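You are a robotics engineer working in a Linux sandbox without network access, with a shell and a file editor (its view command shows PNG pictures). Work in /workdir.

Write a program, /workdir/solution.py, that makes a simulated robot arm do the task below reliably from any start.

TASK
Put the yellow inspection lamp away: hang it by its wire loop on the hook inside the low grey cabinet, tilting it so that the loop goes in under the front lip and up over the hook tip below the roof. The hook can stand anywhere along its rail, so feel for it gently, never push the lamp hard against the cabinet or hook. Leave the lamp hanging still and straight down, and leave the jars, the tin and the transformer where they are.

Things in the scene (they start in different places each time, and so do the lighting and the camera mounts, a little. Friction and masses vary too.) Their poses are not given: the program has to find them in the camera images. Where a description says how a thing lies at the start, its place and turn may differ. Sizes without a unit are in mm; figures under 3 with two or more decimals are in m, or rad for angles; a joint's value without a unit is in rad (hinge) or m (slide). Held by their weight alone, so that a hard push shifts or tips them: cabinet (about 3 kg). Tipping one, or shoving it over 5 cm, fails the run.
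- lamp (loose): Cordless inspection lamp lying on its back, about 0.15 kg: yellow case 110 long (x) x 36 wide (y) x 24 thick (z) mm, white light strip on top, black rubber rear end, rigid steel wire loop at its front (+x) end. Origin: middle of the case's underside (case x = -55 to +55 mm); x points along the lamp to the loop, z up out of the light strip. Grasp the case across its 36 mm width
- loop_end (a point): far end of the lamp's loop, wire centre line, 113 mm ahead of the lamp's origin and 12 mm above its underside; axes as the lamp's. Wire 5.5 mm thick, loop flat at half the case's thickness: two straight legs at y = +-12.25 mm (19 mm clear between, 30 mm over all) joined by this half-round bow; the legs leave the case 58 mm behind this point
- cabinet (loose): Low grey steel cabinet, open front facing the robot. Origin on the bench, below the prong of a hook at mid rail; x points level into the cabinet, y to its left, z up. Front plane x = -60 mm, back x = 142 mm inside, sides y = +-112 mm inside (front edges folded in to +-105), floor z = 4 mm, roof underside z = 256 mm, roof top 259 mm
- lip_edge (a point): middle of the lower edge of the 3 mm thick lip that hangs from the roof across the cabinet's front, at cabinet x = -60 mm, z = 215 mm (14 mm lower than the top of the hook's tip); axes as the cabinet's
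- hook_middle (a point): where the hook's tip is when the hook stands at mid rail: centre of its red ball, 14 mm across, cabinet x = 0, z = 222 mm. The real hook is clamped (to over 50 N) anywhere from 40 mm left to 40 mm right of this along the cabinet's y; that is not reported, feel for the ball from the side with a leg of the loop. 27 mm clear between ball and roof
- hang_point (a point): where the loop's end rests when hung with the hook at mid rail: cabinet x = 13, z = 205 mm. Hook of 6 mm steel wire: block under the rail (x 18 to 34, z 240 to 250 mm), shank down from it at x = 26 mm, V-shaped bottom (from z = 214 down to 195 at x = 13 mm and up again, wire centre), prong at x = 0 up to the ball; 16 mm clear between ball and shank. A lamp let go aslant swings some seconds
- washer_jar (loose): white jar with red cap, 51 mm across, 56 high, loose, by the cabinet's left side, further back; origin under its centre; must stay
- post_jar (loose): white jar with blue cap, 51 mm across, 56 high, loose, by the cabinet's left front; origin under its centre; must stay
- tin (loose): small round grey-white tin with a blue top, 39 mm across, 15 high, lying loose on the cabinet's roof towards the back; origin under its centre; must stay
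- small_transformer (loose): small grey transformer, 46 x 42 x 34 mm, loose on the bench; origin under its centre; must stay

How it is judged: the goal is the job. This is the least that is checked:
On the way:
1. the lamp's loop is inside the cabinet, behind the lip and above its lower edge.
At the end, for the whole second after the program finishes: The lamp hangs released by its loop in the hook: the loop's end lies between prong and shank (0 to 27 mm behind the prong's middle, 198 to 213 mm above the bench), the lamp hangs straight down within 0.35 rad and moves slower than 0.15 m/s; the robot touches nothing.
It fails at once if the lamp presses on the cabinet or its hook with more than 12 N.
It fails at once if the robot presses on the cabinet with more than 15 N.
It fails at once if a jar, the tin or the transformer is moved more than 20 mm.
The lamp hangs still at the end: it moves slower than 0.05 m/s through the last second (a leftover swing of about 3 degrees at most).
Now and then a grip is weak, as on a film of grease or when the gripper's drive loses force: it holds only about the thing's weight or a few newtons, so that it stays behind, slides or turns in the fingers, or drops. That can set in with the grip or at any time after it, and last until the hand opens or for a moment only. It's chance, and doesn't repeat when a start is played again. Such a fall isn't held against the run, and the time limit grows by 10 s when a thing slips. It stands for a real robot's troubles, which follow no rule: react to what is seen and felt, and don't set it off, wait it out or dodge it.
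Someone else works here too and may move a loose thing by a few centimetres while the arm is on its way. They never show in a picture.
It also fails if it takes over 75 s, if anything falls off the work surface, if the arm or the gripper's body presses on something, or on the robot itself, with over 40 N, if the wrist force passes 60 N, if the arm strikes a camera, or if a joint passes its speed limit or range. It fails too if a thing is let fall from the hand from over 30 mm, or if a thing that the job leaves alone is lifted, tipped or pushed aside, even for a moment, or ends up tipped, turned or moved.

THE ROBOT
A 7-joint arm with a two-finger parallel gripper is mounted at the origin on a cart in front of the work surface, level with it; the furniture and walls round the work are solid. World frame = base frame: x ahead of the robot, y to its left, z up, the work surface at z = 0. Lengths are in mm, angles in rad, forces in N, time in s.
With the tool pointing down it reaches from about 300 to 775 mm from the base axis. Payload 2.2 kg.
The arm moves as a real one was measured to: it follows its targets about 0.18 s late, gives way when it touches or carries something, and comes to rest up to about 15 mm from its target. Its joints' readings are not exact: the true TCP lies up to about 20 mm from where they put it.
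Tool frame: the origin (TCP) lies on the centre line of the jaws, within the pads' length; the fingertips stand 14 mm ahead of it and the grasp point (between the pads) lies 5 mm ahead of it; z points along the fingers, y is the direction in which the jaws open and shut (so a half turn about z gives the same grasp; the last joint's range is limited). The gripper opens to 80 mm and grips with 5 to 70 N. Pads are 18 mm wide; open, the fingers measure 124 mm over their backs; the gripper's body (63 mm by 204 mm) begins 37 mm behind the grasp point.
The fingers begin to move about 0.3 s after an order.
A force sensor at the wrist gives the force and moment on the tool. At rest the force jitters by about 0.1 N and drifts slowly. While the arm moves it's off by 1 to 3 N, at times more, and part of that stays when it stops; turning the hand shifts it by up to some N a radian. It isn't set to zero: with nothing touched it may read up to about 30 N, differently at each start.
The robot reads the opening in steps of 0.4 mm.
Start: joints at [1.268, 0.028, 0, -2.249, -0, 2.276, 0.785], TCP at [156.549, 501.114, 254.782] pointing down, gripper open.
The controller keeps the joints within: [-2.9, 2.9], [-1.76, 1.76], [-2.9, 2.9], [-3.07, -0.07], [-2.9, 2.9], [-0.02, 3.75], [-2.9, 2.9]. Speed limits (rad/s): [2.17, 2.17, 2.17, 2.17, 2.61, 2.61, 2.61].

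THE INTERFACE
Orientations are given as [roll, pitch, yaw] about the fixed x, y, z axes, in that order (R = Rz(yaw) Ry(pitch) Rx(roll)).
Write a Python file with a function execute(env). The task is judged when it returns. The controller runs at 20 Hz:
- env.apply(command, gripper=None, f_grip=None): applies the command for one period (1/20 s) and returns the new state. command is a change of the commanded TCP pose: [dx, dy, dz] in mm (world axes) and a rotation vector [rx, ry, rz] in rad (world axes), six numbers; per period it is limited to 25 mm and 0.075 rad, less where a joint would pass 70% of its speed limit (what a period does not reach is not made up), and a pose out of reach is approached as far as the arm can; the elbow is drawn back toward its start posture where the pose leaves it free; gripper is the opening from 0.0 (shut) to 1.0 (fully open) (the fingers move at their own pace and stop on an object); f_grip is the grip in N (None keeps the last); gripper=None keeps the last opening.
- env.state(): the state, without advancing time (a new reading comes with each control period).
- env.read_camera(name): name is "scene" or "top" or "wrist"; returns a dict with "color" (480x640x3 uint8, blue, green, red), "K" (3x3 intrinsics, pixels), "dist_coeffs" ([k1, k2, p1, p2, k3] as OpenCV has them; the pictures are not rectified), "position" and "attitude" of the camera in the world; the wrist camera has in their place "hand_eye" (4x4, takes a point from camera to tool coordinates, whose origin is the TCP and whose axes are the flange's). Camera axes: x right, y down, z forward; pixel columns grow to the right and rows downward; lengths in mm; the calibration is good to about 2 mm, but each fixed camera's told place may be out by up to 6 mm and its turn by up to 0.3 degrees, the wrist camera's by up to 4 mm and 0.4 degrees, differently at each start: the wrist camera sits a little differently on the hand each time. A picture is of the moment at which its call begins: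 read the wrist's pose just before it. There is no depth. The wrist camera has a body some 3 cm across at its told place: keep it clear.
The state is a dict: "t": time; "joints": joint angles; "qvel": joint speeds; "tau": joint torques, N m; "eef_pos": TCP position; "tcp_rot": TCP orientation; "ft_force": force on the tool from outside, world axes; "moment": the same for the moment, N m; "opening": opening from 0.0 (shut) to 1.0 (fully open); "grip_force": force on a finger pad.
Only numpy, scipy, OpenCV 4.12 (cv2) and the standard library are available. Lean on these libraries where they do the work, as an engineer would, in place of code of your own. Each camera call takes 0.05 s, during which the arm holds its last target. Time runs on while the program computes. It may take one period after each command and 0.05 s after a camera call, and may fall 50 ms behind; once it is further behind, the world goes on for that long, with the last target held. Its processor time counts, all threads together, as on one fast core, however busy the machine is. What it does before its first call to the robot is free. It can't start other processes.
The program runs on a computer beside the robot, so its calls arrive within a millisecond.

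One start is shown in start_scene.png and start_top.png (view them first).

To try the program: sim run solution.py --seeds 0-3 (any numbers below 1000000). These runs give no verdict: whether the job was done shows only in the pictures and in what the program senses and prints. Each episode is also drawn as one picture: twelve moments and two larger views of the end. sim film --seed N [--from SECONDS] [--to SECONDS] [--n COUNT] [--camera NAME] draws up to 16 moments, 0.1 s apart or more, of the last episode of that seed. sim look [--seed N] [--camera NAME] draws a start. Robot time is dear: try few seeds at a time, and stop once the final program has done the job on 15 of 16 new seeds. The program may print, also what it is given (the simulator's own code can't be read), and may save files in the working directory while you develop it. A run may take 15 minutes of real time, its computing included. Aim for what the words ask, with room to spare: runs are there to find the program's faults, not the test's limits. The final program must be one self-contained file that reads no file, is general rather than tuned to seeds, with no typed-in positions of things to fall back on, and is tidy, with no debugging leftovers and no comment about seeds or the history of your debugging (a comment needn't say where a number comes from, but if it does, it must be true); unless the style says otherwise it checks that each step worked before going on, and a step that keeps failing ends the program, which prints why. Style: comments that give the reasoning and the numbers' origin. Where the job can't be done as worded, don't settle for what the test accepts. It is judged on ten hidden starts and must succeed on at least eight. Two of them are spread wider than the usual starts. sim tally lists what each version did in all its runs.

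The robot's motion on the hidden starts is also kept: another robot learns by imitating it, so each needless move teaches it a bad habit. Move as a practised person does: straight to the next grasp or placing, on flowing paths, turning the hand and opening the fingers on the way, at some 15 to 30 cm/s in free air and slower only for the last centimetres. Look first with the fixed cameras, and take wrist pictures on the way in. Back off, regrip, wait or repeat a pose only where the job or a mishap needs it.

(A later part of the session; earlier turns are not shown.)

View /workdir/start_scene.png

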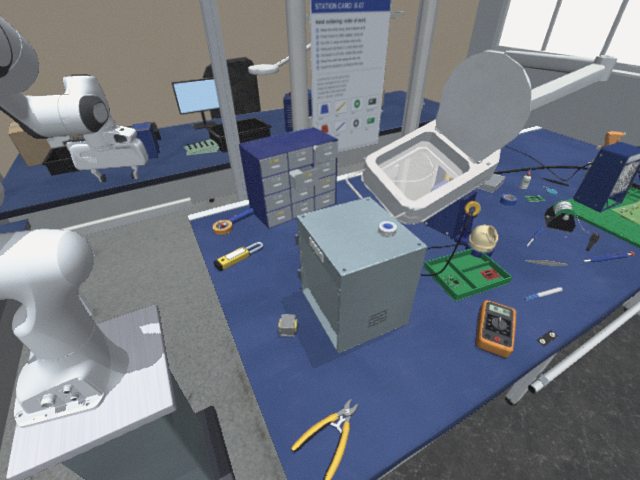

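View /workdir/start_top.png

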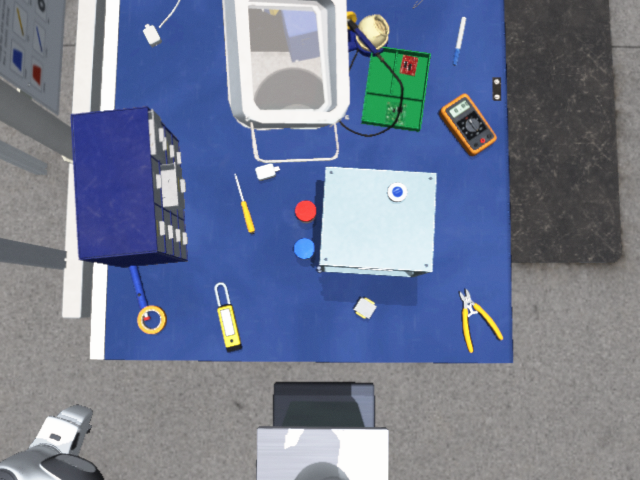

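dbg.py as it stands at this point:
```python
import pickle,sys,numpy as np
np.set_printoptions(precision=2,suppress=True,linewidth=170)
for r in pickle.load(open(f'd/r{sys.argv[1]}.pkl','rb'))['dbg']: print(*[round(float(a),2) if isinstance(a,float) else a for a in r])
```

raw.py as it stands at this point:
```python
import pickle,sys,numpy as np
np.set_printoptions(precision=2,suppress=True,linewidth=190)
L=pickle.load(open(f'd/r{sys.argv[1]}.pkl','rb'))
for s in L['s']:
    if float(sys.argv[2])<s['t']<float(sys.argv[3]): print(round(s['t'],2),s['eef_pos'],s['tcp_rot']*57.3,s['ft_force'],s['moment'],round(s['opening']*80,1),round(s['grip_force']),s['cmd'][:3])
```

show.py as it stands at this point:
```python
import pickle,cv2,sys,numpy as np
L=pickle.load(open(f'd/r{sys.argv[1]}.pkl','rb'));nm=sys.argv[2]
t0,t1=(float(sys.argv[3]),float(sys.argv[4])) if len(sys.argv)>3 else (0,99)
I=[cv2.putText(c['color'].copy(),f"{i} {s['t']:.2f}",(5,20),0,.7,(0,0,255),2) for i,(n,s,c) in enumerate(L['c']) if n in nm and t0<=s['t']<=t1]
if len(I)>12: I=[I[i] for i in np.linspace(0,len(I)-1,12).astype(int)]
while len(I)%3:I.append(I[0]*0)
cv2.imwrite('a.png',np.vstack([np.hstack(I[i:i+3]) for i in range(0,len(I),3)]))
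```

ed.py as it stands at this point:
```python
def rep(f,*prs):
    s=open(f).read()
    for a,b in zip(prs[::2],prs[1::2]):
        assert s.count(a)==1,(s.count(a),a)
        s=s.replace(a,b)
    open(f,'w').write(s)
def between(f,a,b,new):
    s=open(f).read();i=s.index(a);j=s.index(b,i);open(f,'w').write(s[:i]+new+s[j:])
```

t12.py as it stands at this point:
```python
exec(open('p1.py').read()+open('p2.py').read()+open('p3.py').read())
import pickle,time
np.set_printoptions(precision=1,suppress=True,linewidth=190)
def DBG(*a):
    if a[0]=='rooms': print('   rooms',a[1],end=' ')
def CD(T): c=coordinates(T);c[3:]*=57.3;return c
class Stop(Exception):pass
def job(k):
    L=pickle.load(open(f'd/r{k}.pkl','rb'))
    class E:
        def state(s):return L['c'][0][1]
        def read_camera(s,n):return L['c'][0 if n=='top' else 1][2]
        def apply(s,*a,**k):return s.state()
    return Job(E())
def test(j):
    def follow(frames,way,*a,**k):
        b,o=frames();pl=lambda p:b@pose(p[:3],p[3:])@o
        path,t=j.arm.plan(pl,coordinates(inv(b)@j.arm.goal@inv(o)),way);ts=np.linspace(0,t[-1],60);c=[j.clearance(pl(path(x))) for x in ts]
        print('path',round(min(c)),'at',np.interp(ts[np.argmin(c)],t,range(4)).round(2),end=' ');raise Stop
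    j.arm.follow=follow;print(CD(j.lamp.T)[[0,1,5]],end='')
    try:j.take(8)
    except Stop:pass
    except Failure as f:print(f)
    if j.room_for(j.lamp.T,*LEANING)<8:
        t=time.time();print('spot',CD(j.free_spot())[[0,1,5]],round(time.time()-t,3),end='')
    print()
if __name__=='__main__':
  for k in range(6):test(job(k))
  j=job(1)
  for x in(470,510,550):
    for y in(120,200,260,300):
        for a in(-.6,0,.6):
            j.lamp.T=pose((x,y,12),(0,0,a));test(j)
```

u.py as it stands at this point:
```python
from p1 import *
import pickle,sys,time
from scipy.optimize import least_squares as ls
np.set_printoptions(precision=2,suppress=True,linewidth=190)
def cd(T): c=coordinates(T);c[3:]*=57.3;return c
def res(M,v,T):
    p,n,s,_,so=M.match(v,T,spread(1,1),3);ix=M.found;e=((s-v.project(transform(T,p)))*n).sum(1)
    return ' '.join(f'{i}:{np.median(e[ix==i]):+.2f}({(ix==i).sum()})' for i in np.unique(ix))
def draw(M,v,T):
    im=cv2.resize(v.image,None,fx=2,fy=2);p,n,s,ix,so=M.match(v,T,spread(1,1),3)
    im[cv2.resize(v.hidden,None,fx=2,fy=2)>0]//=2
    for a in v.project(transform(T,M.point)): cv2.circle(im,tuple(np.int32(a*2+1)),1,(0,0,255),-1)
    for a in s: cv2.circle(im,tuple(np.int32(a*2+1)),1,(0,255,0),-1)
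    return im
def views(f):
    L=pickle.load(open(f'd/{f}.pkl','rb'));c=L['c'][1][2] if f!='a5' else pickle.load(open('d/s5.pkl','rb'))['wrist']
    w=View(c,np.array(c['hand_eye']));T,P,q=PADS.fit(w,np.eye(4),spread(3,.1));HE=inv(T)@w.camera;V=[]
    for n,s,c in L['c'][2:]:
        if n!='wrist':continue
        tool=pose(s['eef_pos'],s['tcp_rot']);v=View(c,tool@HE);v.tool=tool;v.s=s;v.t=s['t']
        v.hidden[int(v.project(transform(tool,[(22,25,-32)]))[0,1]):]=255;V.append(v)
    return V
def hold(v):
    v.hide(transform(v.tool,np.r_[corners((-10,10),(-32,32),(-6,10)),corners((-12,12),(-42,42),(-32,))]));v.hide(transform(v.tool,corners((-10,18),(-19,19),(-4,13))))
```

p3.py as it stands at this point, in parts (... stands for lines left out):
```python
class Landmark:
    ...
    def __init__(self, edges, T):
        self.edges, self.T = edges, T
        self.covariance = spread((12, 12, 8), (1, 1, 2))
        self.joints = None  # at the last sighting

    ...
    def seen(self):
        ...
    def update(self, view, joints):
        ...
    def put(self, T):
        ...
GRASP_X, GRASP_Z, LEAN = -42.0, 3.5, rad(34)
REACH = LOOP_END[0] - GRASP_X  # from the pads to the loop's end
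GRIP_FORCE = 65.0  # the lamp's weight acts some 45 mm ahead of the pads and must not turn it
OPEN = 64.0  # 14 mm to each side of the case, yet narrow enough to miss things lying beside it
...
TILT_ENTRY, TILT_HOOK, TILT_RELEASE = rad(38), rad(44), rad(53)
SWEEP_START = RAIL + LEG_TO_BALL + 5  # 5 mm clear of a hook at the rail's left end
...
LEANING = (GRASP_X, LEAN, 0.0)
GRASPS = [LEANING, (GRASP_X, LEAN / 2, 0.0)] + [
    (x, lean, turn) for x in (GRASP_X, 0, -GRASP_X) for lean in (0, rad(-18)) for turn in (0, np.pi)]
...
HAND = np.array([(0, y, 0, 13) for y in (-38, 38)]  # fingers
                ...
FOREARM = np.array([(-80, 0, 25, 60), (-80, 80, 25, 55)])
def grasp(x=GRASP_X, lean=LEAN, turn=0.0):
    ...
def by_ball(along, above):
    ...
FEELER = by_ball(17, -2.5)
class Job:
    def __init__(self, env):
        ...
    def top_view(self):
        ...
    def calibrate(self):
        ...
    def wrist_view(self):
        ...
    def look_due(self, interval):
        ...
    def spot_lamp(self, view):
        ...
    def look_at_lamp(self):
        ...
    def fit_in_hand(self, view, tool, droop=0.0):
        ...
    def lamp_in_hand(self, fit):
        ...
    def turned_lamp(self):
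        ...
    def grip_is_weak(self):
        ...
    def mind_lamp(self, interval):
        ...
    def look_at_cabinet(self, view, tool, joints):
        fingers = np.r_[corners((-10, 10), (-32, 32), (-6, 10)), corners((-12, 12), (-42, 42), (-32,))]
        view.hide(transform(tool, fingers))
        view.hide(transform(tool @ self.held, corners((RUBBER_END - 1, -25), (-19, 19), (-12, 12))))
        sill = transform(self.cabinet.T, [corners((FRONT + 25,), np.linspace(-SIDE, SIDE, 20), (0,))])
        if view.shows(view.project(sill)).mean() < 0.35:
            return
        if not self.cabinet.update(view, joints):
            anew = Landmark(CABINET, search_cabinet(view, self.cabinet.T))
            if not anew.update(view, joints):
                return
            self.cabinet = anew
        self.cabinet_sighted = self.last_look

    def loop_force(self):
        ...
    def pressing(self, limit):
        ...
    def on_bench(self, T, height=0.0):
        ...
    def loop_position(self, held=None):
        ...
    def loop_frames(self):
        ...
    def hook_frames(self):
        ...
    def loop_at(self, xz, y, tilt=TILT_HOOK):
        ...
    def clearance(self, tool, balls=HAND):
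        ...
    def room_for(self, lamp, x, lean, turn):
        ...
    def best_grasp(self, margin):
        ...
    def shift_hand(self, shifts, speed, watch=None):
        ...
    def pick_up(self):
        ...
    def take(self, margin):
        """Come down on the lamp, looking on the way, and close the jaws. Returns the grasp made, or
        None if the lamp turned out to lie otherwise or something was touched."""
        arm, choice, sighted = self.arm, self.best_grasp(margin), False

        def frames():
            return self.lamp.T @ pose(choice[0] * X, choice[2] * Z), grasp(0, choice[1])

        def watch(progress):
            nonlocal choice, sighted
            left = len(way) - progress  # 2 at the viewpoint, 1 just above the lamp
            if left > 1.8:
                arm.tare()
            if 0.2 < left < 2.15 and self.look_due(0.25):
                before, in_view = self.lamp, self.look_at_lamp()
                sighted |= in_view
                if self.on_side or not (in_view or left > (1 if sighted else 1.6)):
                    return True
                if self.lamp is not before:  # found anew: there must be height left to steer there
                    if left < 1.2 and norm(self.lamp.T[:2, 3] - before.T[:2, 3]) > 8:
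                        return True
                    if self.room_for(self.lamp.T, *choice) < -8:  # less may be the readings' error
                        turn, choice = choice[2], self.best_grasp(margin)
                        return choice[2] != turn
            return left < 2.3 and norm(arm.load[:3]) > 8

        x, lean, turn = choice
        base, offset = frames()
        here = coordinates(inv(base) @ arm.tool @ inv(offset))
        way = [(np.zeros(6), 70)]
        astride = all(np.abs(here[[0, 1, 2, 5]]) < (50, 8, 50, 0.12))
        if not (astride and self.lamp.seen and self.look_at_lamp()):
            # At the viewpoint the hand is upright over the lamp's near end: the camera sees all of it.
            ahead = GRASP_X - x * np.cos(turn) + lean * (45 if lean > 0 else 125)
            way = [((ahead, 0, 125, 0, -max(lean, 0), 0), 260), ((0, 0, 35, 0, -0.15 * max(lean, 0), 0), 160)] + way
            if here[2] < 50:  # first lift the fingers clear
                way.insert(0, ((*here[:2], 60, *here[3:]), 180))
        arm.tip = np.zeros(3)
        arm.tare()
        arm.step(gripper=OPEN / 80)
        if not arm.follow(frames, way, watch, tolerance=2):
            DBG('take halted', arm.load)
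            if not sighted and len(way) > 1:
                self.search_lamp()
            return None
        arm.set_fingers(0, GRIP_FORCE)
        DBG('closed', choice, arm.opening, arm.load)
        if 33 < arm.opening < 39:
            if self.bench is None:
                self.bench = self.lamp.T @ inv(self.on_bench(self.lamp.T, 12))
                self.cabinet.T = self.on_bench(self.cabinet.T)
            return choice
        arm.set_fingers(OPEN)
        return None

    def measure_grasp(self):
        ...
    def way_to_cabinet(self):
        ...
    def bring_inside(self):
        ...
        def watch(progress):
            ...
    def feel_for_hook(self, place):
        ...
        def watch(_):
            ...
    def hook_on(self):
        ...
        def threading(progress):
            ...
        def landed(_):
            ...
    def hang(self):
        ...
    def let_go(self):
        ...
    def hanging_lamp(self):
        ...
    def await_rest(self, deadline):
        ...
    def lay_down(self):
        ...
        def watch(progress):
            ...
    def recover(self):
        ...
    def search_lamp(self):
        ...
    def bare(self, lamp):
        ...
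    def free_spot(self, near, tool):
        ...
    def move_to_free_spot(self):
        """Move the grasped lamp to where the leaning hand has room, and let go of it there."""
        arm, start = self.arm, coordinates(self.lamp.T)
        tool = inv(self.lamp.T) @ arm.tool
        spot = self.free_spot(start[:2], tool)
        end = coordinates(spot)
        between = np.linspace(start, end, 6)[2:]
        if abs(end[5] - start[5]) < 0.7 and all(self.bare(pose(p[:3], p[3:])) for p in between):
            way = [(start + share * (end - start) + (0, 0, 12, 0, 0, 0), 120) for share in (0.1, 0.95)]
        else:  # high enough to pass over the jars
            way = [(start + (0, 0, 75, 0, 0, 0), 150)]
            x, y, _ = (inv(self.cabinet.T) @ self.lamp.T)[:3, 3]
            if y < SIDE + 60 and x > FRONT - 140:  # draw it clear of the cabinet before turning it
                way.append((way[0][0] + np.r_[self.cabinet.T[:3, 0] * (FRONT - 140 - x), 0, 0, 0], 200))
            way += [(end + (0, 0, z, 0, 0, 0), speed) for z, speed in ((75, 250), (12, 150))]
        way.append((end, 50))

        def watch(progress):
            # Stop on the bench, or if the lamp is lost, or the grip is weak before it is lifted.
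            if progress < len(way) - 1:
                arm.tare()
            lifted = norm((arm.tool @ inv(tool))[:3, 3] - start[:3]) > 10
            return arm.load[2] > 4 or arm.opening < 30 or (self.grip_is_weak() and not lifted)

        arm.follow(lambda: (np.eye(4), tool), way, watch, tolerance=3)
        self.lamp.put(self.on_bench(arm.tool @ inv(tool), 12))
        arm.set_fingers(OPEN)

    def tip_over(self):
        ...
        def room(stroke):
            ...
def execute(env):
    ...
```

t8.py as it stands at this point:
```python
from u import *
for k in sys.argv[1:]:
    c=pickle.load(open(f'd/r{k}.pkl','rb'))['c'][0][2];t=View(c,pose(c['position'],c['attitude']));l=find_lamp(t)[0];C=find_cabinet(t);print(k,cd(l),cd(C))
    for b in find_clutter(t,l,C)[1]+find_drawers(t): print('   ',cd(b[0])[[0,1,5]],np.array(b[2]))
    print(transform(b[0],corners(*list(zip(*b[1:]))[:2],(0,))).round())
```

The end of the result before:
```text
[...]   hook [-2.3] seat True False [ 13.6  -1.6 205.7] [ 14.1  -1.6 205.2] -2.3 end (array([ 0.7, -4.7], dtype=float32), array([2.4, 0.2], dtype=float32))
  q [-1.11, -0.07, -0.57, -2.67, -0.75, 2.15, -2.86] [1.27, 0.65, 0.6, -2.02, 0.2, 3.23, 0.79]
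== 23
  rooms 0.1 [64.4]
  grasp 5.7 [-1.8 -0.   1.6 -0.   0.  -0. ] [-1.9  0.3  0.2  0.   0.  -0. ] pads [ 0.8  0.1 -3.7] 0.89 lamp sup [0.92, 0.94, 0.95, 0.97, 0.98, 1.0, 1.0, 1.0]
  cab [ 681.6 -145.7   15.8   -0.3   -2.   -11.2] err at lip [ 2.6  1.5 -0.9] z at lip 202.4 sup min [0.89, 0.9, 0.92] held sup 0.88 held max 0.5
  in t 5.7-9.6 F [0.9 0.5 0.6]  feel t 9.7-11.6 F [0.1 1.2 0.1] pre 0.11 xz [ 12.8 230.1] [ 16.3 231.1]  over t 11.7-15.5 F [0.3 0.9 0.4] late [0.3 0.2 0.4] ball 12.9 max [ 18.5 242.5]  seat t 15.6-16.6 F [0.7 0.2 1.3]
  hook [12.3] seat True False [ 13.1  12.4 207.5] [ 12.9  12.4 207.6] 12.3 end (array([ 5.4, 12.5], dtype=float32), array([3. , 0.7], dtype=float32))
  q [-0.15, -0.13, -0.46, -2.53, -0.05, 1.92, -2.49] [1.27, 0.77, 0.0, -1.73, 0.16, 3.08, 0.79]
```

```bash
cd /workdir; python3 dbg.py 14 | grep -E "held|cab|grasp" | head -50; python3 dbg.py 22 | grep -E "lamp|closed|halted|rooms"; python3 raw.py 22 5 10.4 | awk 'NR%2' | cut -c1-150; python3 show.py 22 wrist 5 10; cp a.png b.png; python3 show.py 14 wrist 9.5 13.5
```

View /workdir/a.png

```text
9.6 grasp [-1.04 -0.    1.65 -0.    0.02  0.  ] [ 0.01 -0.09  0.32  0.    0.02 -0.  ] [ 0.01  0.01 -0.55  0.    0.65 -0.01]
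9.85 held 1.14 [ 0.02  0.08 -0.42  0.    0.36 -0.  ] 0.79
10.1 held 0.8 [ 0.07  0.08 -0.37  0.    0.22 -0.  ] 0.74
10.35 held 1.39 [ 0.08  0.07 -0.46  0.    0.47 -0.  ] 0.74
10.6 held 1.51 [ 0.08  0.07 -0.47  0.    0.53  0.  ] 0.74
10.85 held 9.43 [-0.53 -0.06 -1.83  0.    3.84  0.  ] 0.81
11.1 held 9.38 [-0.53 -0.11 -1.81  0.    3.83  0.01] 0.83
11.35 held 9.36 [-0.53 -0.18 -1.76  0.    3.84  0.01] 0.81
11.35 cab [ 689.92 -136.89    5.63    0.51   -1.48    4.67] 0.78 [3.49 2.01 2.86]
11.6 held 9.74 [-0.51  0.21 -2.01  0.    3.91  0.  ] 0.81
11.6 cab [ 692.45 -143.11    5.85   -1.01   -3.45    2.88] 0.67 [3.54 2.   2.85]
11.6 cab [ 688.26 -147.17    7.83   -0.19   -1.91    3.97] 0.96 [6.96 6.1  5.14]
11.85 held 9.16 [-0.53  0.02 -1.65  0.    3.79  0.  ] 0.81
11.85 cab [ 687.96 -146.76    7.06   -0.61   -1.56    3.56] 1.0 [6.9  5.17 4.95]
12.1 held 9.1 [-0.52  0.03 -1.66  0.    3.76  0.  ] 0.81
12.1 cab [ 687.92 -146.76    6.57   -0.71   -1.54    3.53] 0.99 [6.93 4.43 4.68]
12.35 held 9.33 [-0.53  0.25 -1.75  0.    3.83  0.  ] 0.77
12.35 cab [ 687.99 -147.14    6.06   -0.78   -1.53    3.52] 1.0 [7.02 4.17 4.57]
12.6 held 9.69 [-0.52  0.2  -1.93  0.    3.92  0.  ] 0.81
12.6 cab [ 685.53 -147.1     6.83   -0.86   -1.52    3.51] 0.98 [6.74 4.25 4.59]
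12.85 held 9.23 [-0.54  0.26 -1.7   0.    3.81  0.  ] 0.77
12.85 cab [ 681.81 -146.14    8.78   -0.95   -1.49    3.52] 0.99 [6.   4.24 4.36]
13.1 held 9.53 [-0.51  0.21 -1.96  0.    3.83  0.01] 0.81
13.1 cab [ 678.7  -144.93   10.36   -1.04   -1.51    3.63] 0.98 [5.27 4.04 4.18]
13.35 held 9.48 [-0.52  0.2  -1.91  0.    3.83  0.01] 0.81
13.35 cab [ 672.47 -140.78   15.27   -1.07   -1.52    3.63] 0.98 [0.24 0.17 0.28]
13.6 held 9.55 [-0.54  0.19 -1.91  0.    3.86  0.01] 0.81
13.6 cab [ 672.5  -141.18   15.09   -1.15   -1.38    3.53] 0.92 [0.18 0.13 0.19]
13.85 held 9.52 [-0.55  0.19 -1.9   0.    3.85  0.01] 0.81
13.85 cab [ 672.66 -141.51   15.18   -1.18   -1.35    3.49] 0.88 [0.18 0.13 0.19]
14.45 held 9.51 [-0.55  0.19 -1.89  0.    3.85  0.01] 0.8
14.45 cab [ 672.73 -141.49   15.13   -1.19   -1.33    3.47] 0.91 [0.17 0.12 0.19]
15.05 held 9.54 [-0.55  0.2  -1.91  0.    3.86  0.01] 0.81
15.05 cab [ 672.48 -141.64   14.92   -1.2    -1.32    3.46] 0.91 [0.16 0.11 0.17]
15.65 held 9.53 [-0.55  0.2  -1.9   0.    3.85  0.01] 0.81
15.65 cab [ 672.23 -142.04   14.67   -1.22   -1.31    3.46] 0.92 [0.15 0.1  0.17]
16.2 held 9.86 [-0.58 -0.18 -1.98 -0.    3.98  0.01] 0.81
16.2 cab [ 672.01 -142.44   14.48   -1.26   -1.31    3.46] 0.87 [0.16 0.1  0.17]
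16.6 held 9.54 [-0.55  0.21 -1.93  0.    3.84  0.01] 0.81
16.6 cab [ 672.02 -142.41   14.46   -1.28   -1.3     3.46] 0.89 [0.15 0.09 0.16]
17.0 held 9.53 [-0.56  0.2  -1.88  0.    3.86  0.01] 0.81
17.0 cab [ 672.   -142.28   14.58   -1.3    -1.3     3.46] 0.88 [0.17 0.1  0.18]
17.4 held 9.54 [-0.55  0.19 -1.9   0.    3.86  0.01] 0.81
17.4 cab [ 671.78 -142.45   14.4    -1.32   -1.3     3.45] 0.86 [0.18 0.1  0.18]
17.8 held 9.51 [-0.55  0.2  -1.89  0.    3.85  0.01] 0.81
17.8 cab [ 671.57 -142.69   14.13   -1.36   -1.3     3.44] 0.87 [0.18 0.09 0.18]
18.2 held 9.53 [-0.55  0.21 -1.92  0.    3.84  0.01] 0.81
18.2 cab [ 671.52 -142.9    14.06   -1.38   -1.29    3.43] 0.87 [0.18 0.09 0.18]
18.6 held 10.58 [-0.51  0.12 -2.56  0.    4.05  0.01] 0.82
18.6 cab [ 671.4  -142.87   13.92   -1.39   -1.29    3.43] 0.87 [0.17 0.09 0.17]
0.1 rooms [-29.81 -27.    -7.61   0.82  12.5 ]
2.0 lamp [542.79 278.25  24.42   0.02  -0.9  -23.08] 0.89 [1.16 0.51 0.99]
2.25 lamp [542.36 277.17  24.01  -0.24  -0.94 -23.04] 0.88 [0.85 0.29 0.75]
2.5 lamp [542.43 276.27  23.46  -0.15  -1.01 -23.07] 0.93 [0.64 0.19 0.59]
2.75 lamp [542.26 275.56  23.16  -0.12  -1.02 -23.06] 0.94 [0.5  0.15 0.45]
3.0 lamp [541.76 275.24  22.93  -0.12  -1.06 -23.01] 0.84 [0.41 0.12 0.31]
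3.25 lamp [541.22 275.08  22.97  -0.12  -1.11 -23.  ] 0.78 [0.35 0.11 0.23]
3.5 lamp [540.78 275.13  23.16  -0.19  -1.18 -22.99] 0.98 [0.32 0.11 0.19]
4.5 closed (-42.0, np.float64(-0.3141592653589793), 0) 35.39 [ 0.    0.25 -0.54  0.02  0.05  0.01]
7.4 rooms [42.38]
7.45 lamp [480.31 199.85  21.56  -0.49  -1.24 -12.64] 0.87 [0.45 0.11 0.28]
7.7 lamp [480.41 199.89  21.61  -0.55  -1.36 -12.65] 0.88 [0.42 0.11 0.26]
7.95 lamp [480.61 199.5   22.01  -0.47  -1.37 -12.65] 0.95 [1.09 0.25 0.75]
8.0 take halted [ 0.13  1.26  0.88  0.15 -0.02  0.  ]
8.0 rooms [41.55]
8.05 lamp [480.88 199.05  22.44  -0.39  -1.38 -12.65] 0.94 [1.51 0.32 1.14]
8.3 lamp [483.18 198.39  20.84  -0.22  -1.47 -12.7 ] 0.89 [0.54 0.14 0.47]
8.55 lamp [483.26 198.17  20.98  -0.15  -1.48 -12.72] 0.97 [0.85 0.24 0.72]
8.6 take halted [-0.85  2.02 -0.69  0.31  0.09  0.05]
8.6 rooms [42.58]
8.65 lamp [483.43 197.64  21.28  -0.08  -1.49 -12.75] 1.0 [1.28 0.34 1.11]
8.8 take halted [-0.1   1.78 -7.22  0.18  0.34  0.02]
8.8 rooms [43.18]
8.85 lamp [483.46 197.38  21.28  -0.01  -1.5  -12.75] 1.0 [1.41 0.29 1.33]
9.1 lamp [483.49 197.15  21.38   0.05  -1.5  -12.76] 1.0 [1.51 0.33 1.42]
9.35 lamp [483.62 196.62  21.56   0.1   -1.51 -12.79] 1.0 [1.71 0.4  1.78]
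9.6 lamp [485.59 194.83  19.71   0.23  -1.55 -12.85] 1.0 [0.49 0.2  0.78]
9.85 lamp [485.78 193.18  19.48   0.22  -1.77 -12.94] 1.0 [0.35 0.18 0.81]
10.95 closed (-42.0, np.float64(0.5934119456780721), 0.0) 35.39 [-0.46 -0.66  2.56 -0.12  0.27  0.09]
11.95 rooms [46.9]
12.0 lamp [486.91 194.77  18.38   0.48  -1.62 -12.78] 1.0 [0.14 0.26 0.75]
12.8 closed (-42.0, np.float64(0.5934119456780721), 0.0) 35.39 [-0.04  0.09 -0.03 -0.    0.01 -0.  ]
5.05 [510.16 297.92  62.76] [179.44  20.16 156.26] [ -0.85  -5.56 -10.55] [0.23 0.37 0.1 ] 35.4 65 [-0.69 -0.42  6.34]
5.15 [513.64 299.17  82.05] [179.5   20.51 156.25] [-1.67 -5.75 -9.88] [0.24 0.31 0.12] 35.4 65 [-1.12 -0.59  2.17]
5.25 [514.43 298.87  97.96] [179.58  20.64 156.33] [-0.1  -4.47 -8.1 ] [0.23 0.25 0.13] 35.4 65 [-7.49 -8.43 -0.38]
5.35 [509.89 295.41 105.38] [179.81  20.38 157.04] [ 0.79 -3.53 -8.41] [0.38 0.16 0.19] 35.4 65 [-11.92 -15.28  -0.29]
5.45 [497.73 281.58 104.07] [-179.33   19.89  159.25] [ 0.04 -2.32 -9.3 ] [0.45 0.29 0.18] 35.4 65 [-11.33 -14.78   0.11]
5.55 [482.14 254.74  99.98] [-178.48   20.02  162.81] [ 1.07 -3.15 -9.08] [0.31 0.36 0.14] 35.4 65 [-4.89 -5.67  0.5 ]
5.65 [464.69 224.78  97.22] [-178.18   19.9   165.67] [ -1.45  -7.29 -10.17] [-0.03  0.44  0.03] 35.4 65 [-0.94  0.61 -3.87]
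5.75 [449.15 207.98  96.52] [-178.7    19.28  166.81] [-1.38 -7.25 -8.43] [-0.06  0.46 -0.01] 35.4 65 [-0.5   1.25 -8.53]
5.85 [438.68 204.99  93.47] [-179.4    18.81  167.88] [-1.39 -6.58 -8.47] [0.09 0.4  0.07] 35.4 65 [  0.46   0.7  -10.19]
5.95 [432.12 206.98  85.85] [-179.81   18.61  169.07] [-1.47 -5.05 -8.62] [0.14 0.42 0.08] 35.4 65 [ 0.7  -0.5  -8.05]
6.05 [427.16 208.42  72.09] [-179.97   18.36  169.47] [-1.24 -4.4  -8.55] [0.17 0.36 0.11] 35.4 65 [ 0.82 -0.11 -3.62]
6.15 [422.29 207.45  56.03] [-179.67   17.99  169.8 ] [ -2.59  -4.79 -10.57] [0.15 0.47 0.09] 35.4 65 [ 1.62  0.18 -2.74]
6.25 [421.54 206.22  43.77] [-179.33   17.95  170.04] [ -1.44  -4.69 -10.25] [0.13 0.47 0.08] 35.4 65 [ 1.87  0.42 -1.34]
6.35 [424.75 205.94  36.53] [-179.28   18.23  169.85] [-1.63 -6.02 -9.75] [0.12 0.43 0.08] 35.4 65 [1.6  0.54 0.07]
6.45 [429.4  206.92  33.24] [-179.44   18.64  169.25] [-1.81 -5.34 -9.66] [0.13 0.41 0.08] 35.4 65 [ 1.01  0.46 -0.01]
6.55 [433.44 208.74  32.4 ] [-179.65   19.    168.59] [-1.6  -4.72 -9.71] [0.14 0.4  0.08] 35.4 65 [-0.13 -0.32 -0.4 ]
6.65 [436.22 210.1   32.68] [-179.81   19.24  168.28] [-0.73 -5.18 -9.39] [0.19 0.38 0.1 ] 35.4 65 [-0.59 -0.71 -0.55]
6.75 [437.42 209.79  32.79] [-179.73   19.31  168.39] [-1.31 -5.05 -9.49] [0.16 0.41 0.09] 35.4 65 [-0.05  0.26 -0.26]
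6.85 [438.4  209.02  32.59] [-179.61   19.35  168.48] [-0.73 -5.76 -9.92] [0.14 0.39 0.1 ] 35.4 65 [-0.25  0.55 -0.04]
6.95 [439.19 208.96  32.38] [-179.56   19.4   168.48] [-0.71 -5.09 -8.58] [0.11 0.31 0.07] 37.6 0 [-0.44  0.15 -0.06]
7.05 [439.96 210.03  32.82] [-179.63   19.49  168.55] [-0.91 -4.98 -8.92] [0.15 0.29 0.08] 46.1 0 [-0.54 -0.68 -0.49]
7.15 [440.51 210.94  33.08] [-179.63   19.54  168.68] [-1.33 -5.2  -8.04] [0.14 0.3  0.09] 56.0 0 [-0.46 -0.53 -0.4 ]
7.25 [440.98 210.98  32.7 ] [-179.56   19.55  168.74] [-1.26 -5.17 -8.63] [0.14 0.3  0.09] 62.7 0 [-0.45 -0.07 -0.01]
7.35 [441.44 210.67  32.01] [-179.47   19.54  168.78] [-1.39 -5.52 -8.84] [0.12 0.31 0.08] 63.8 0 [-0.51  0.11  0.22]
7.5 [441.83 210.86  31.43] [-179.46   19.55  168.85] [-1.15 -5.17 -8.74] [0.13 0.29 0.08] 64.2 0 [-1.43 -0.57  0.04]
7.6 [441.28 210.99  31.15] [-179.45   19.5   168.91] [-1.35 -5.05 -8.48] [0.13 0.29 0.08] 64.2 0 [ 0.08 -0.27 -0.01]
7.75 [438.77 212.75  28.65] [-179.57   18.96  169.07] [-1.37 -3.89 -8.53] [0.16 0.32 0.07] 64.2 0 [ 0.9  -1.17  1.07]
7.85 [434.91 212.8   24.12] [-179.49   17.74  169.09] [-1.13 -5.03 -7.97] [0.13 0.21 0.09] 64.2 0 [0.71 0.18 0.57]
8.0 [435.21 211.52  23.25] [-179.7    14.47  168.36] [-0.74 -3.69 -7.29] [0.32 0.09 0.13] 64.2 0 [-4.27  3.07 -7.31]
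8.15 [439.15 205.8   26.13] [-179.75   13.4   168.06] [-0.37 -5.67 -7.74] [0.03 0.02 0.07] 64.2 0 [-1.42  2.13 -0.98]
8.25 [438.93 206.89  26.55] [-179.65   13.53  168.31] [-0.39 -5.28 -7.82] [-0.01  0.09  0.08] 64.2 0 [-0.7   0.85 -0.65]
8.4 [435.33 213.48  26.  ] [-179.75   13.35  169.  ] [-0.87 -5.06 -8.03] [0.1  0.01 0.11] 64.2 0 [ 1.62 -2.17 -0.22]
8.5 [430.92 215.41  22.2 ] [-179.69   11.94  168.63] [  0.62 -14.78  13.32] [-1.52 -1.85 -0.58] 64.2 13 [ 1.93 -0.58  1.36]
8.7 [435.85 210.31  23.05] [-179.69    8.65  168.03] [-0.38 -5.43 -7.88] [ 0.04 -0.12  0.11] 64.2 0 [-0.15  0.83 -0.12]
8.8 [437.02 208.07  23.08] [-179.69    8.64  167.9 ] [-1.14 -5.1  -8.2 ] [ 0.06 -0.04  0.1 ] 64.2 0 [ 5.15 -6.22  0.77]
8.95 [434.98 210.15  22.42] [-179.66    7.99  168.02] [-0.51 -4.83 -7.01] [ 0.11 -0.07  0.1 ] 64.2 1 [ 0.75 -0.41  0.58]
9.05 [435.1  209.98  22.36] [-179.74    7.8   168.06] [-0.74 -4.95 -7.37] [ 0.11 -0.16  0.11] 64.2 1 [ 0.7  -0.7   0.27]
9.2 [435.28 209.8   22.18] [-179.73    6.94  167.95] [ 0.48 -5.26 -5.52] [-0.06 -0.58  0.03] 64.2 1 [ 0.18 -0.    0.31]
9.3 [435.86 209.26  22.19] [-179.44    4.77  167.62] [-0.11 -4.24 -7.92] [ 0.23 -0.4   0.1 ] 64.2 1 [ 0.41 -0.04  0.46]
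9.45 [436.66 206.3   23.41] [-178.88   -0.19  167.4 ] [-0.23 -4.74 -8.14] [ 0.04 -0.39  0.13] 64.2 0 [0.71 0.28 0.28]
9.55 [436.13 203.82  25.85] [-178.62   -4.19  167.3 ] [-1.81 -4.29 -8.87] [ 0.03 -0.41  0.12] 64.2 0 [0.94 0.34 0.02]
9.7 [437.96 201.53  31.39] [-178.6   -10.5   167.19] [-1.   -4.83 -7.74] [-0.   -0.68  0.12] 64.2 0 [ 0.98 -0.31 -0.64]
9.8 [438.61 200.82  33.27] [-178.61  -15.01  167.16] [-1.53 -5.62 -8.56] [-0.01 -0.72  0.15] 64.2 0 [ 0.87  0.   -0.58]
9.95 [441.49 200.2   32.82] [-178.96  -21.43  167.15] [-1.12 -5.49 -8.64] [-0.05 -0.95  0.15] 64.2 0 [ 0.69 -0.2  -0.54]
10.05 [443.07 199.95  30.98] [-179.22  -25.17  167.14] [-1.01 -5.63 -7.79] [-0.08 -0.98  0.16] 64.2 0 [ 0.46  0.18 -0.42]
10.15 [444.84 199.99  28.74] [-179.52  -28.37  167.14] [-0.1  -4.4  -9.03] [-0.09 -1.06  0.16] 64.2 0 [ 0.34  0.41 -0.25]
10.25 [447.22 200.7   26.23] [-179.92  -30.43  167.21] [-1.18 -4.57 -9.05] [-0.12 -1.14  0.17] 64.2 0 [-0.45  0.01  0.61]
10.35 [448.8  202.22  24.14] [179.76 -31.41 167.31] [-1.54 -5.48 -9.46] [-0.09 -1.19  0.15] 64.2 0 [-0.88 -0.68  1.07]
```

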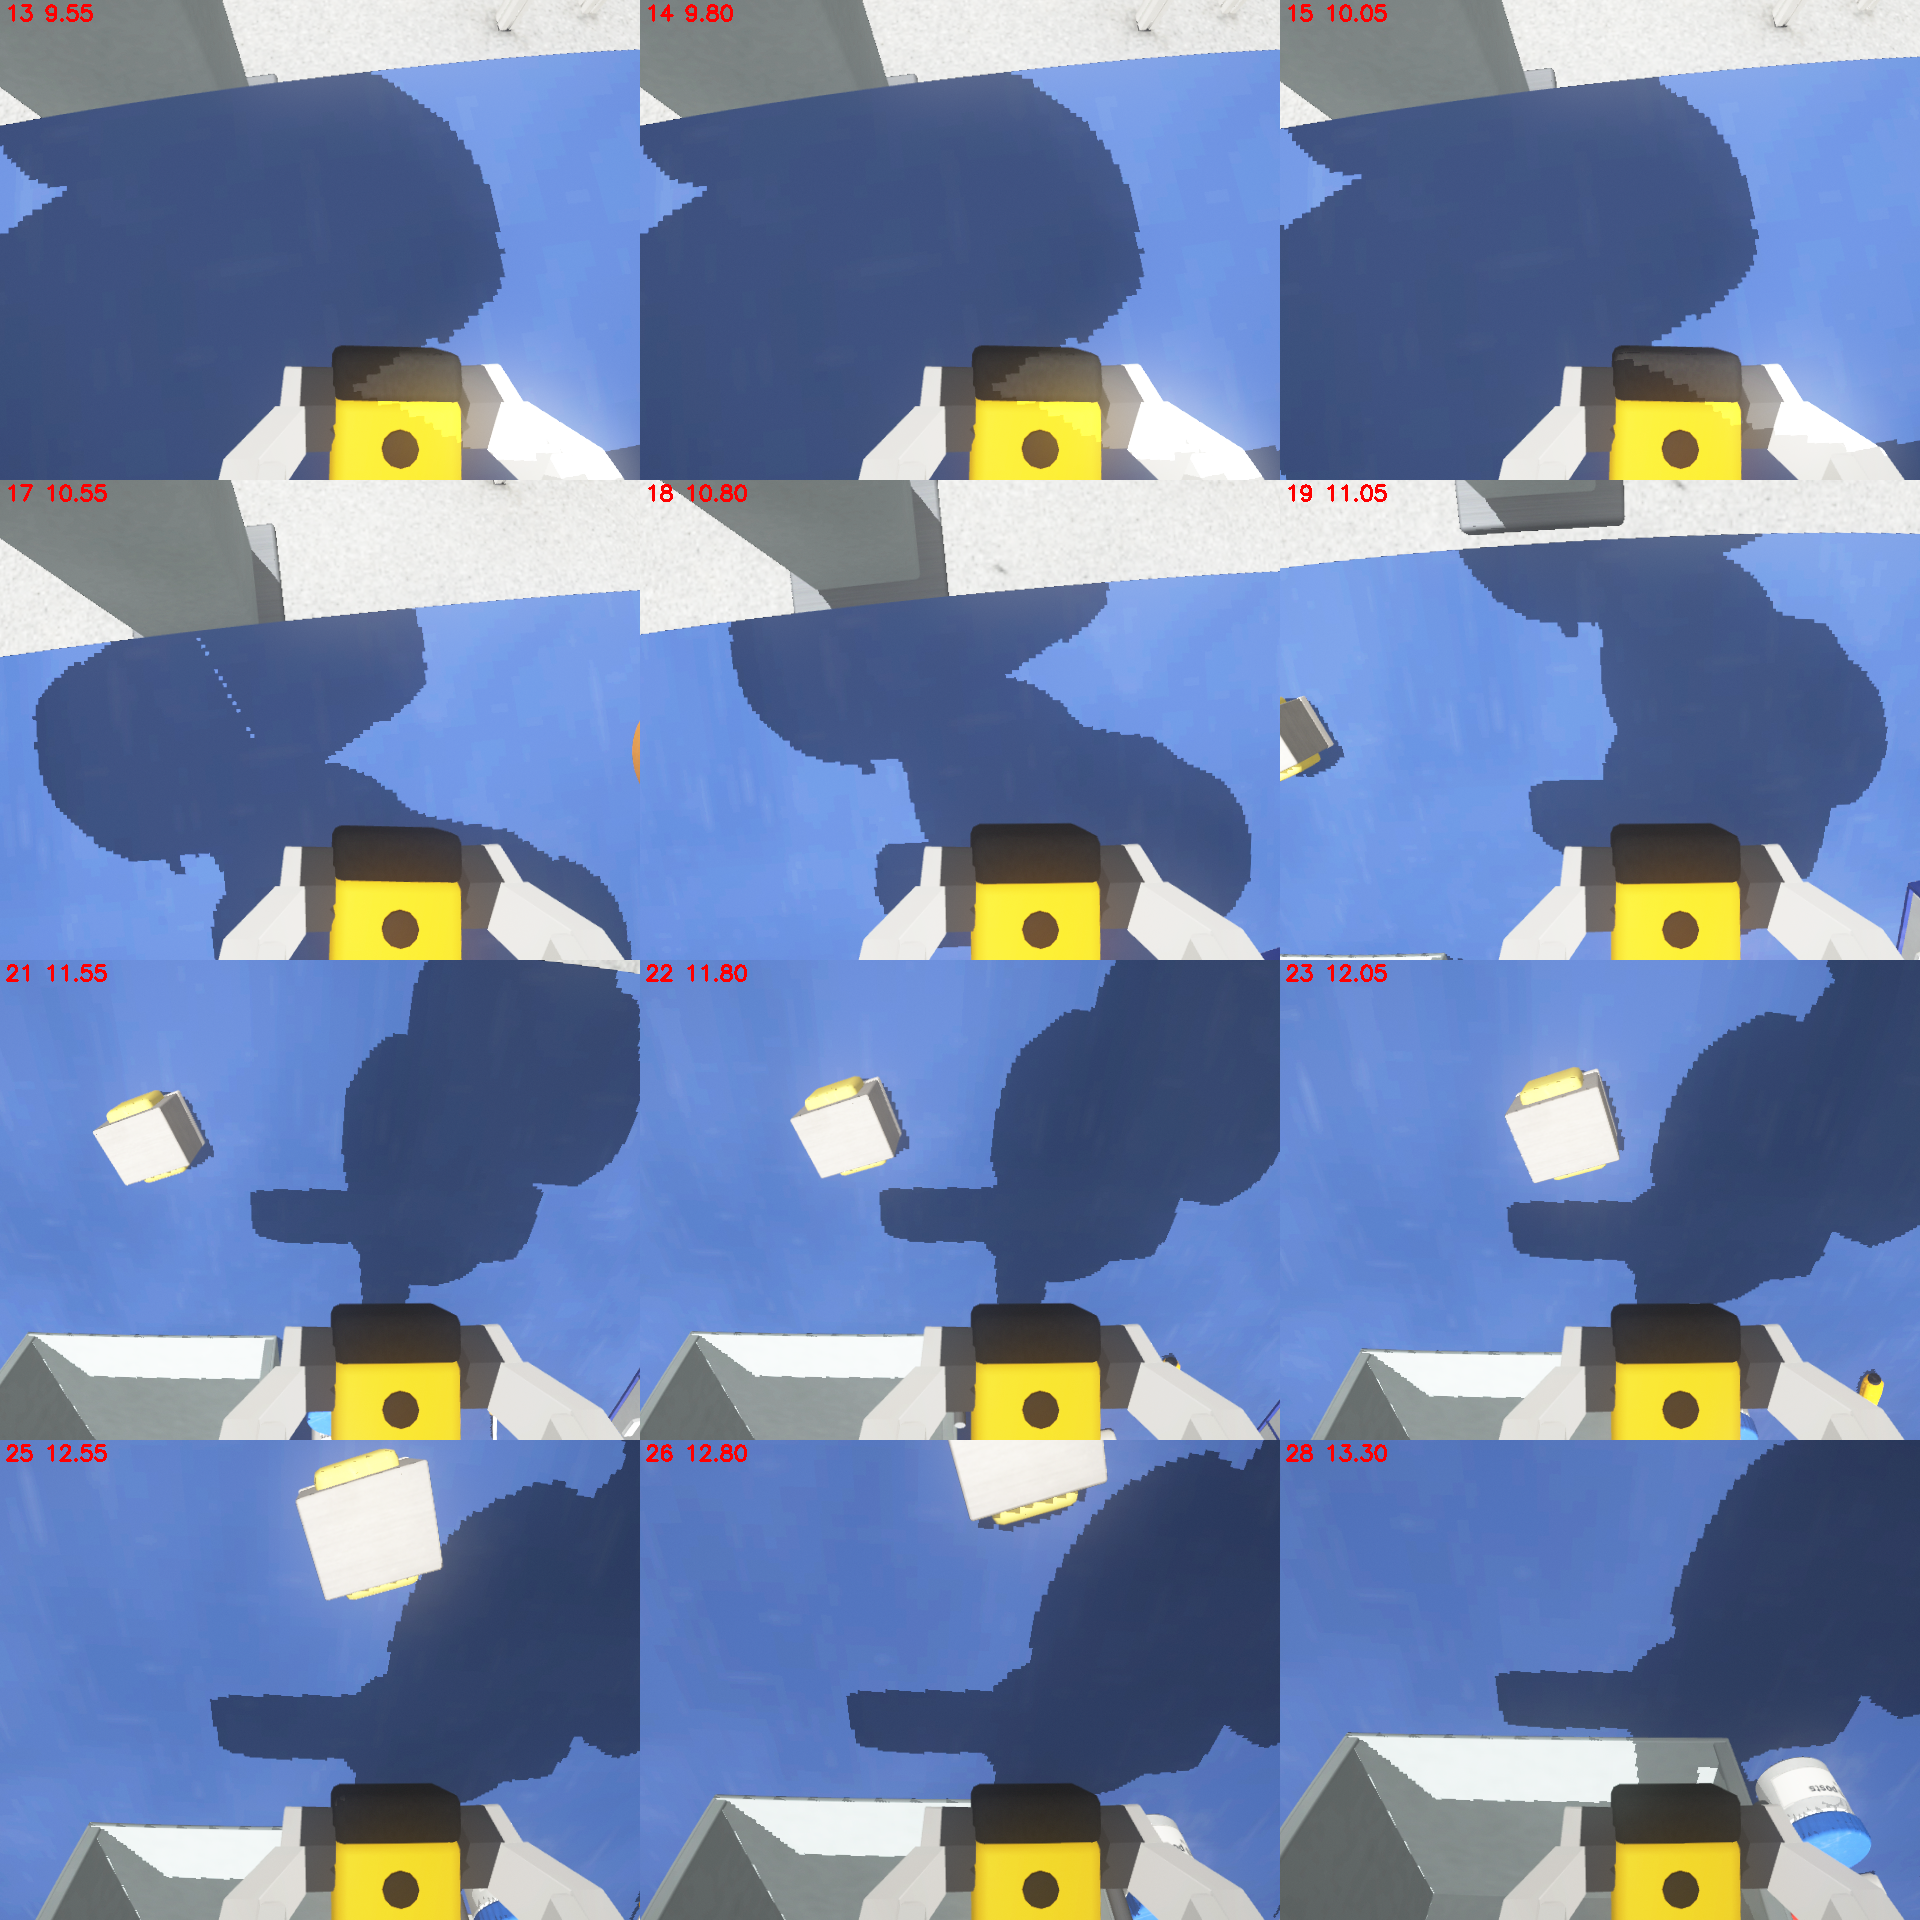

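```bash
cd /workdir; python3 - <<'E'
from ed import *
rep('p3.py','''        if not (astride and self.lamp.seen and self.look_at_lamp()):
''','''        if astride and self.lamp.seen and self.look_at_lamp():
            sighted = True
            if abs(here[4]) > 0.1:  # the fingertips stray some mm while the hand turns: raise them
                way = [(share * here + (0, 0, 8 + 14 * abs(here[4]), 0, 0, 0), 70) for share in (0.85, 0.15)] + way
        else:
''',"if not sighted and len(way) > 1:","if not sighted:",
"((75, 250), (12, 150))","((75, 170), (12, 130))",
"Landmark(CABINET, search_cabinet(view, self.cabinet.T))","Landmark(CABINET, search_cabinet(view, self.on_bench(self.cabinet.T)))",
"spread((12, 12, 8), (1, 1, 2))","spread((12, 12, 8 if edges is LAMP else 4), (1, 1, 2))  # the lamp tells the bench's height")
E
cat > t16.py <<'E'
# replay of the cabinet tracking on logged pictures
import t12
from t12 import *
import u
for k in (0,1,8,11,12,14,20,22,23):
    j=job(k);L=pickle.load(open(f'd/r{k}.pkl','rb'));D=L['dbg']
    tc=[r[0] for r in D if r[1]=='closed'][0];l=[r[2] for r in D if r[1]=='lamp' and r[0]<tc][-1];T=pose(l[:3],rad(l[3:]))
    j.bench=T@inv(j.on_bench(T,12));j.cabinet.T=j.on_bench(j.cabinet.T);j.held=inv(grasp());z0=j.cabinet.T[2,3]
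    tg=[r[0] for r in D if r[1]=='grasp'][-1];te=[r[0] for r in D if r[1]=='TR' and r[2][:2]=='in'][-1];O=[]
    for v in u.views(f'r{k}'):
        if tg<v.t<te+.1:
            j.look_at_cabinet(v,v.tool,np.array(v.s['joints']))
            if j.cabinet.seen:O.append(CD(j.cabinet.T)[:3])
    print(k,round(z0,1),O[-1],*(np.array(O[:-1])-O[-1]).round().astype(int))
E
python3 t16.py
```

```text
0 15.9 [ 605.23 -298.08   15.79] [6 8 2] [7 5 0] [5 5 1] [3 4 1] [2 4 0] [2 4 0] [1 3 0] [0 3 0] [0 2 1] [0 1 0] [0 1 0]
1 19.3 [ 668.92 -100.27   15.  ] [-3 14  6] [-2 10  4] [-1  7  3] [-1  5  2] [-1  4  1] [-2  4  2] [-3  4  2] [0 1 0] [0 1 0]
8 16.4 [ 564.9  -286.45   13.38] [2 4 4] [2 4 4] [5 4 1] [4 4 0] [3 3 0] [ 3  2 -1] [ 3  2 -1] [ 2  1 -1] [1 1 0] [0 1 0] [0 1 0] [0 0 0]
11 2.5 [ 527.17 -147.82   12.19] [ 6  1 -6] [ 3  1 -1] [1 3 0] [0 3 0] [0 3 0] [1 3 1] [0 3 1] [0 3 1] [0 1 0] [0 0 0]
12 11.7 [ 543.22 -176.54   13.07] [3 4 1] [3 4 1] [3 3 0] [ 3  1 -1] [ 3  1 -1] [ 1  1 -1] [0 1 0] [0 1 0] [0 0 0]
14 16.7 [ 672.66 -141.5    15.18] [3 7 2] [3 5 1] [3 4 1] [2 3 0] [2 2 0] [ 1  2 -1] [1 1 0] [0 1 0] [0 1 0] [0 0 0]
20 13.7 [ 600.27 -310.15   15.49] [7 7 0] [ 8  6 -1] [6 6 0] [5 4 0] [ 4  4 -1] [ 3  3 -1] [ 2  2 -1] [ 1  2 -1] [1 1 0] [0 1 0] [0 1 0]
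22 19.1 [ 655.25 -283.26   14.79] [6 7 1] [5 5 1] [5 4 0] [ 4  3 -1] [ 4  2 -2] [ 3  1 -2] [ 2  1 -2] [ 2  0 -1] [0 1 0] [0 0 0]
23 13.7 [ 681.66 -146.06   15.68] [4 3 0] [4 3 0] [4 3 0] [ 3  2 -1] [ 3  2 -1] [ 2  1 -1] [ 1  1 -1] [0 1 0] [0 1 0] [0 0 0]
```

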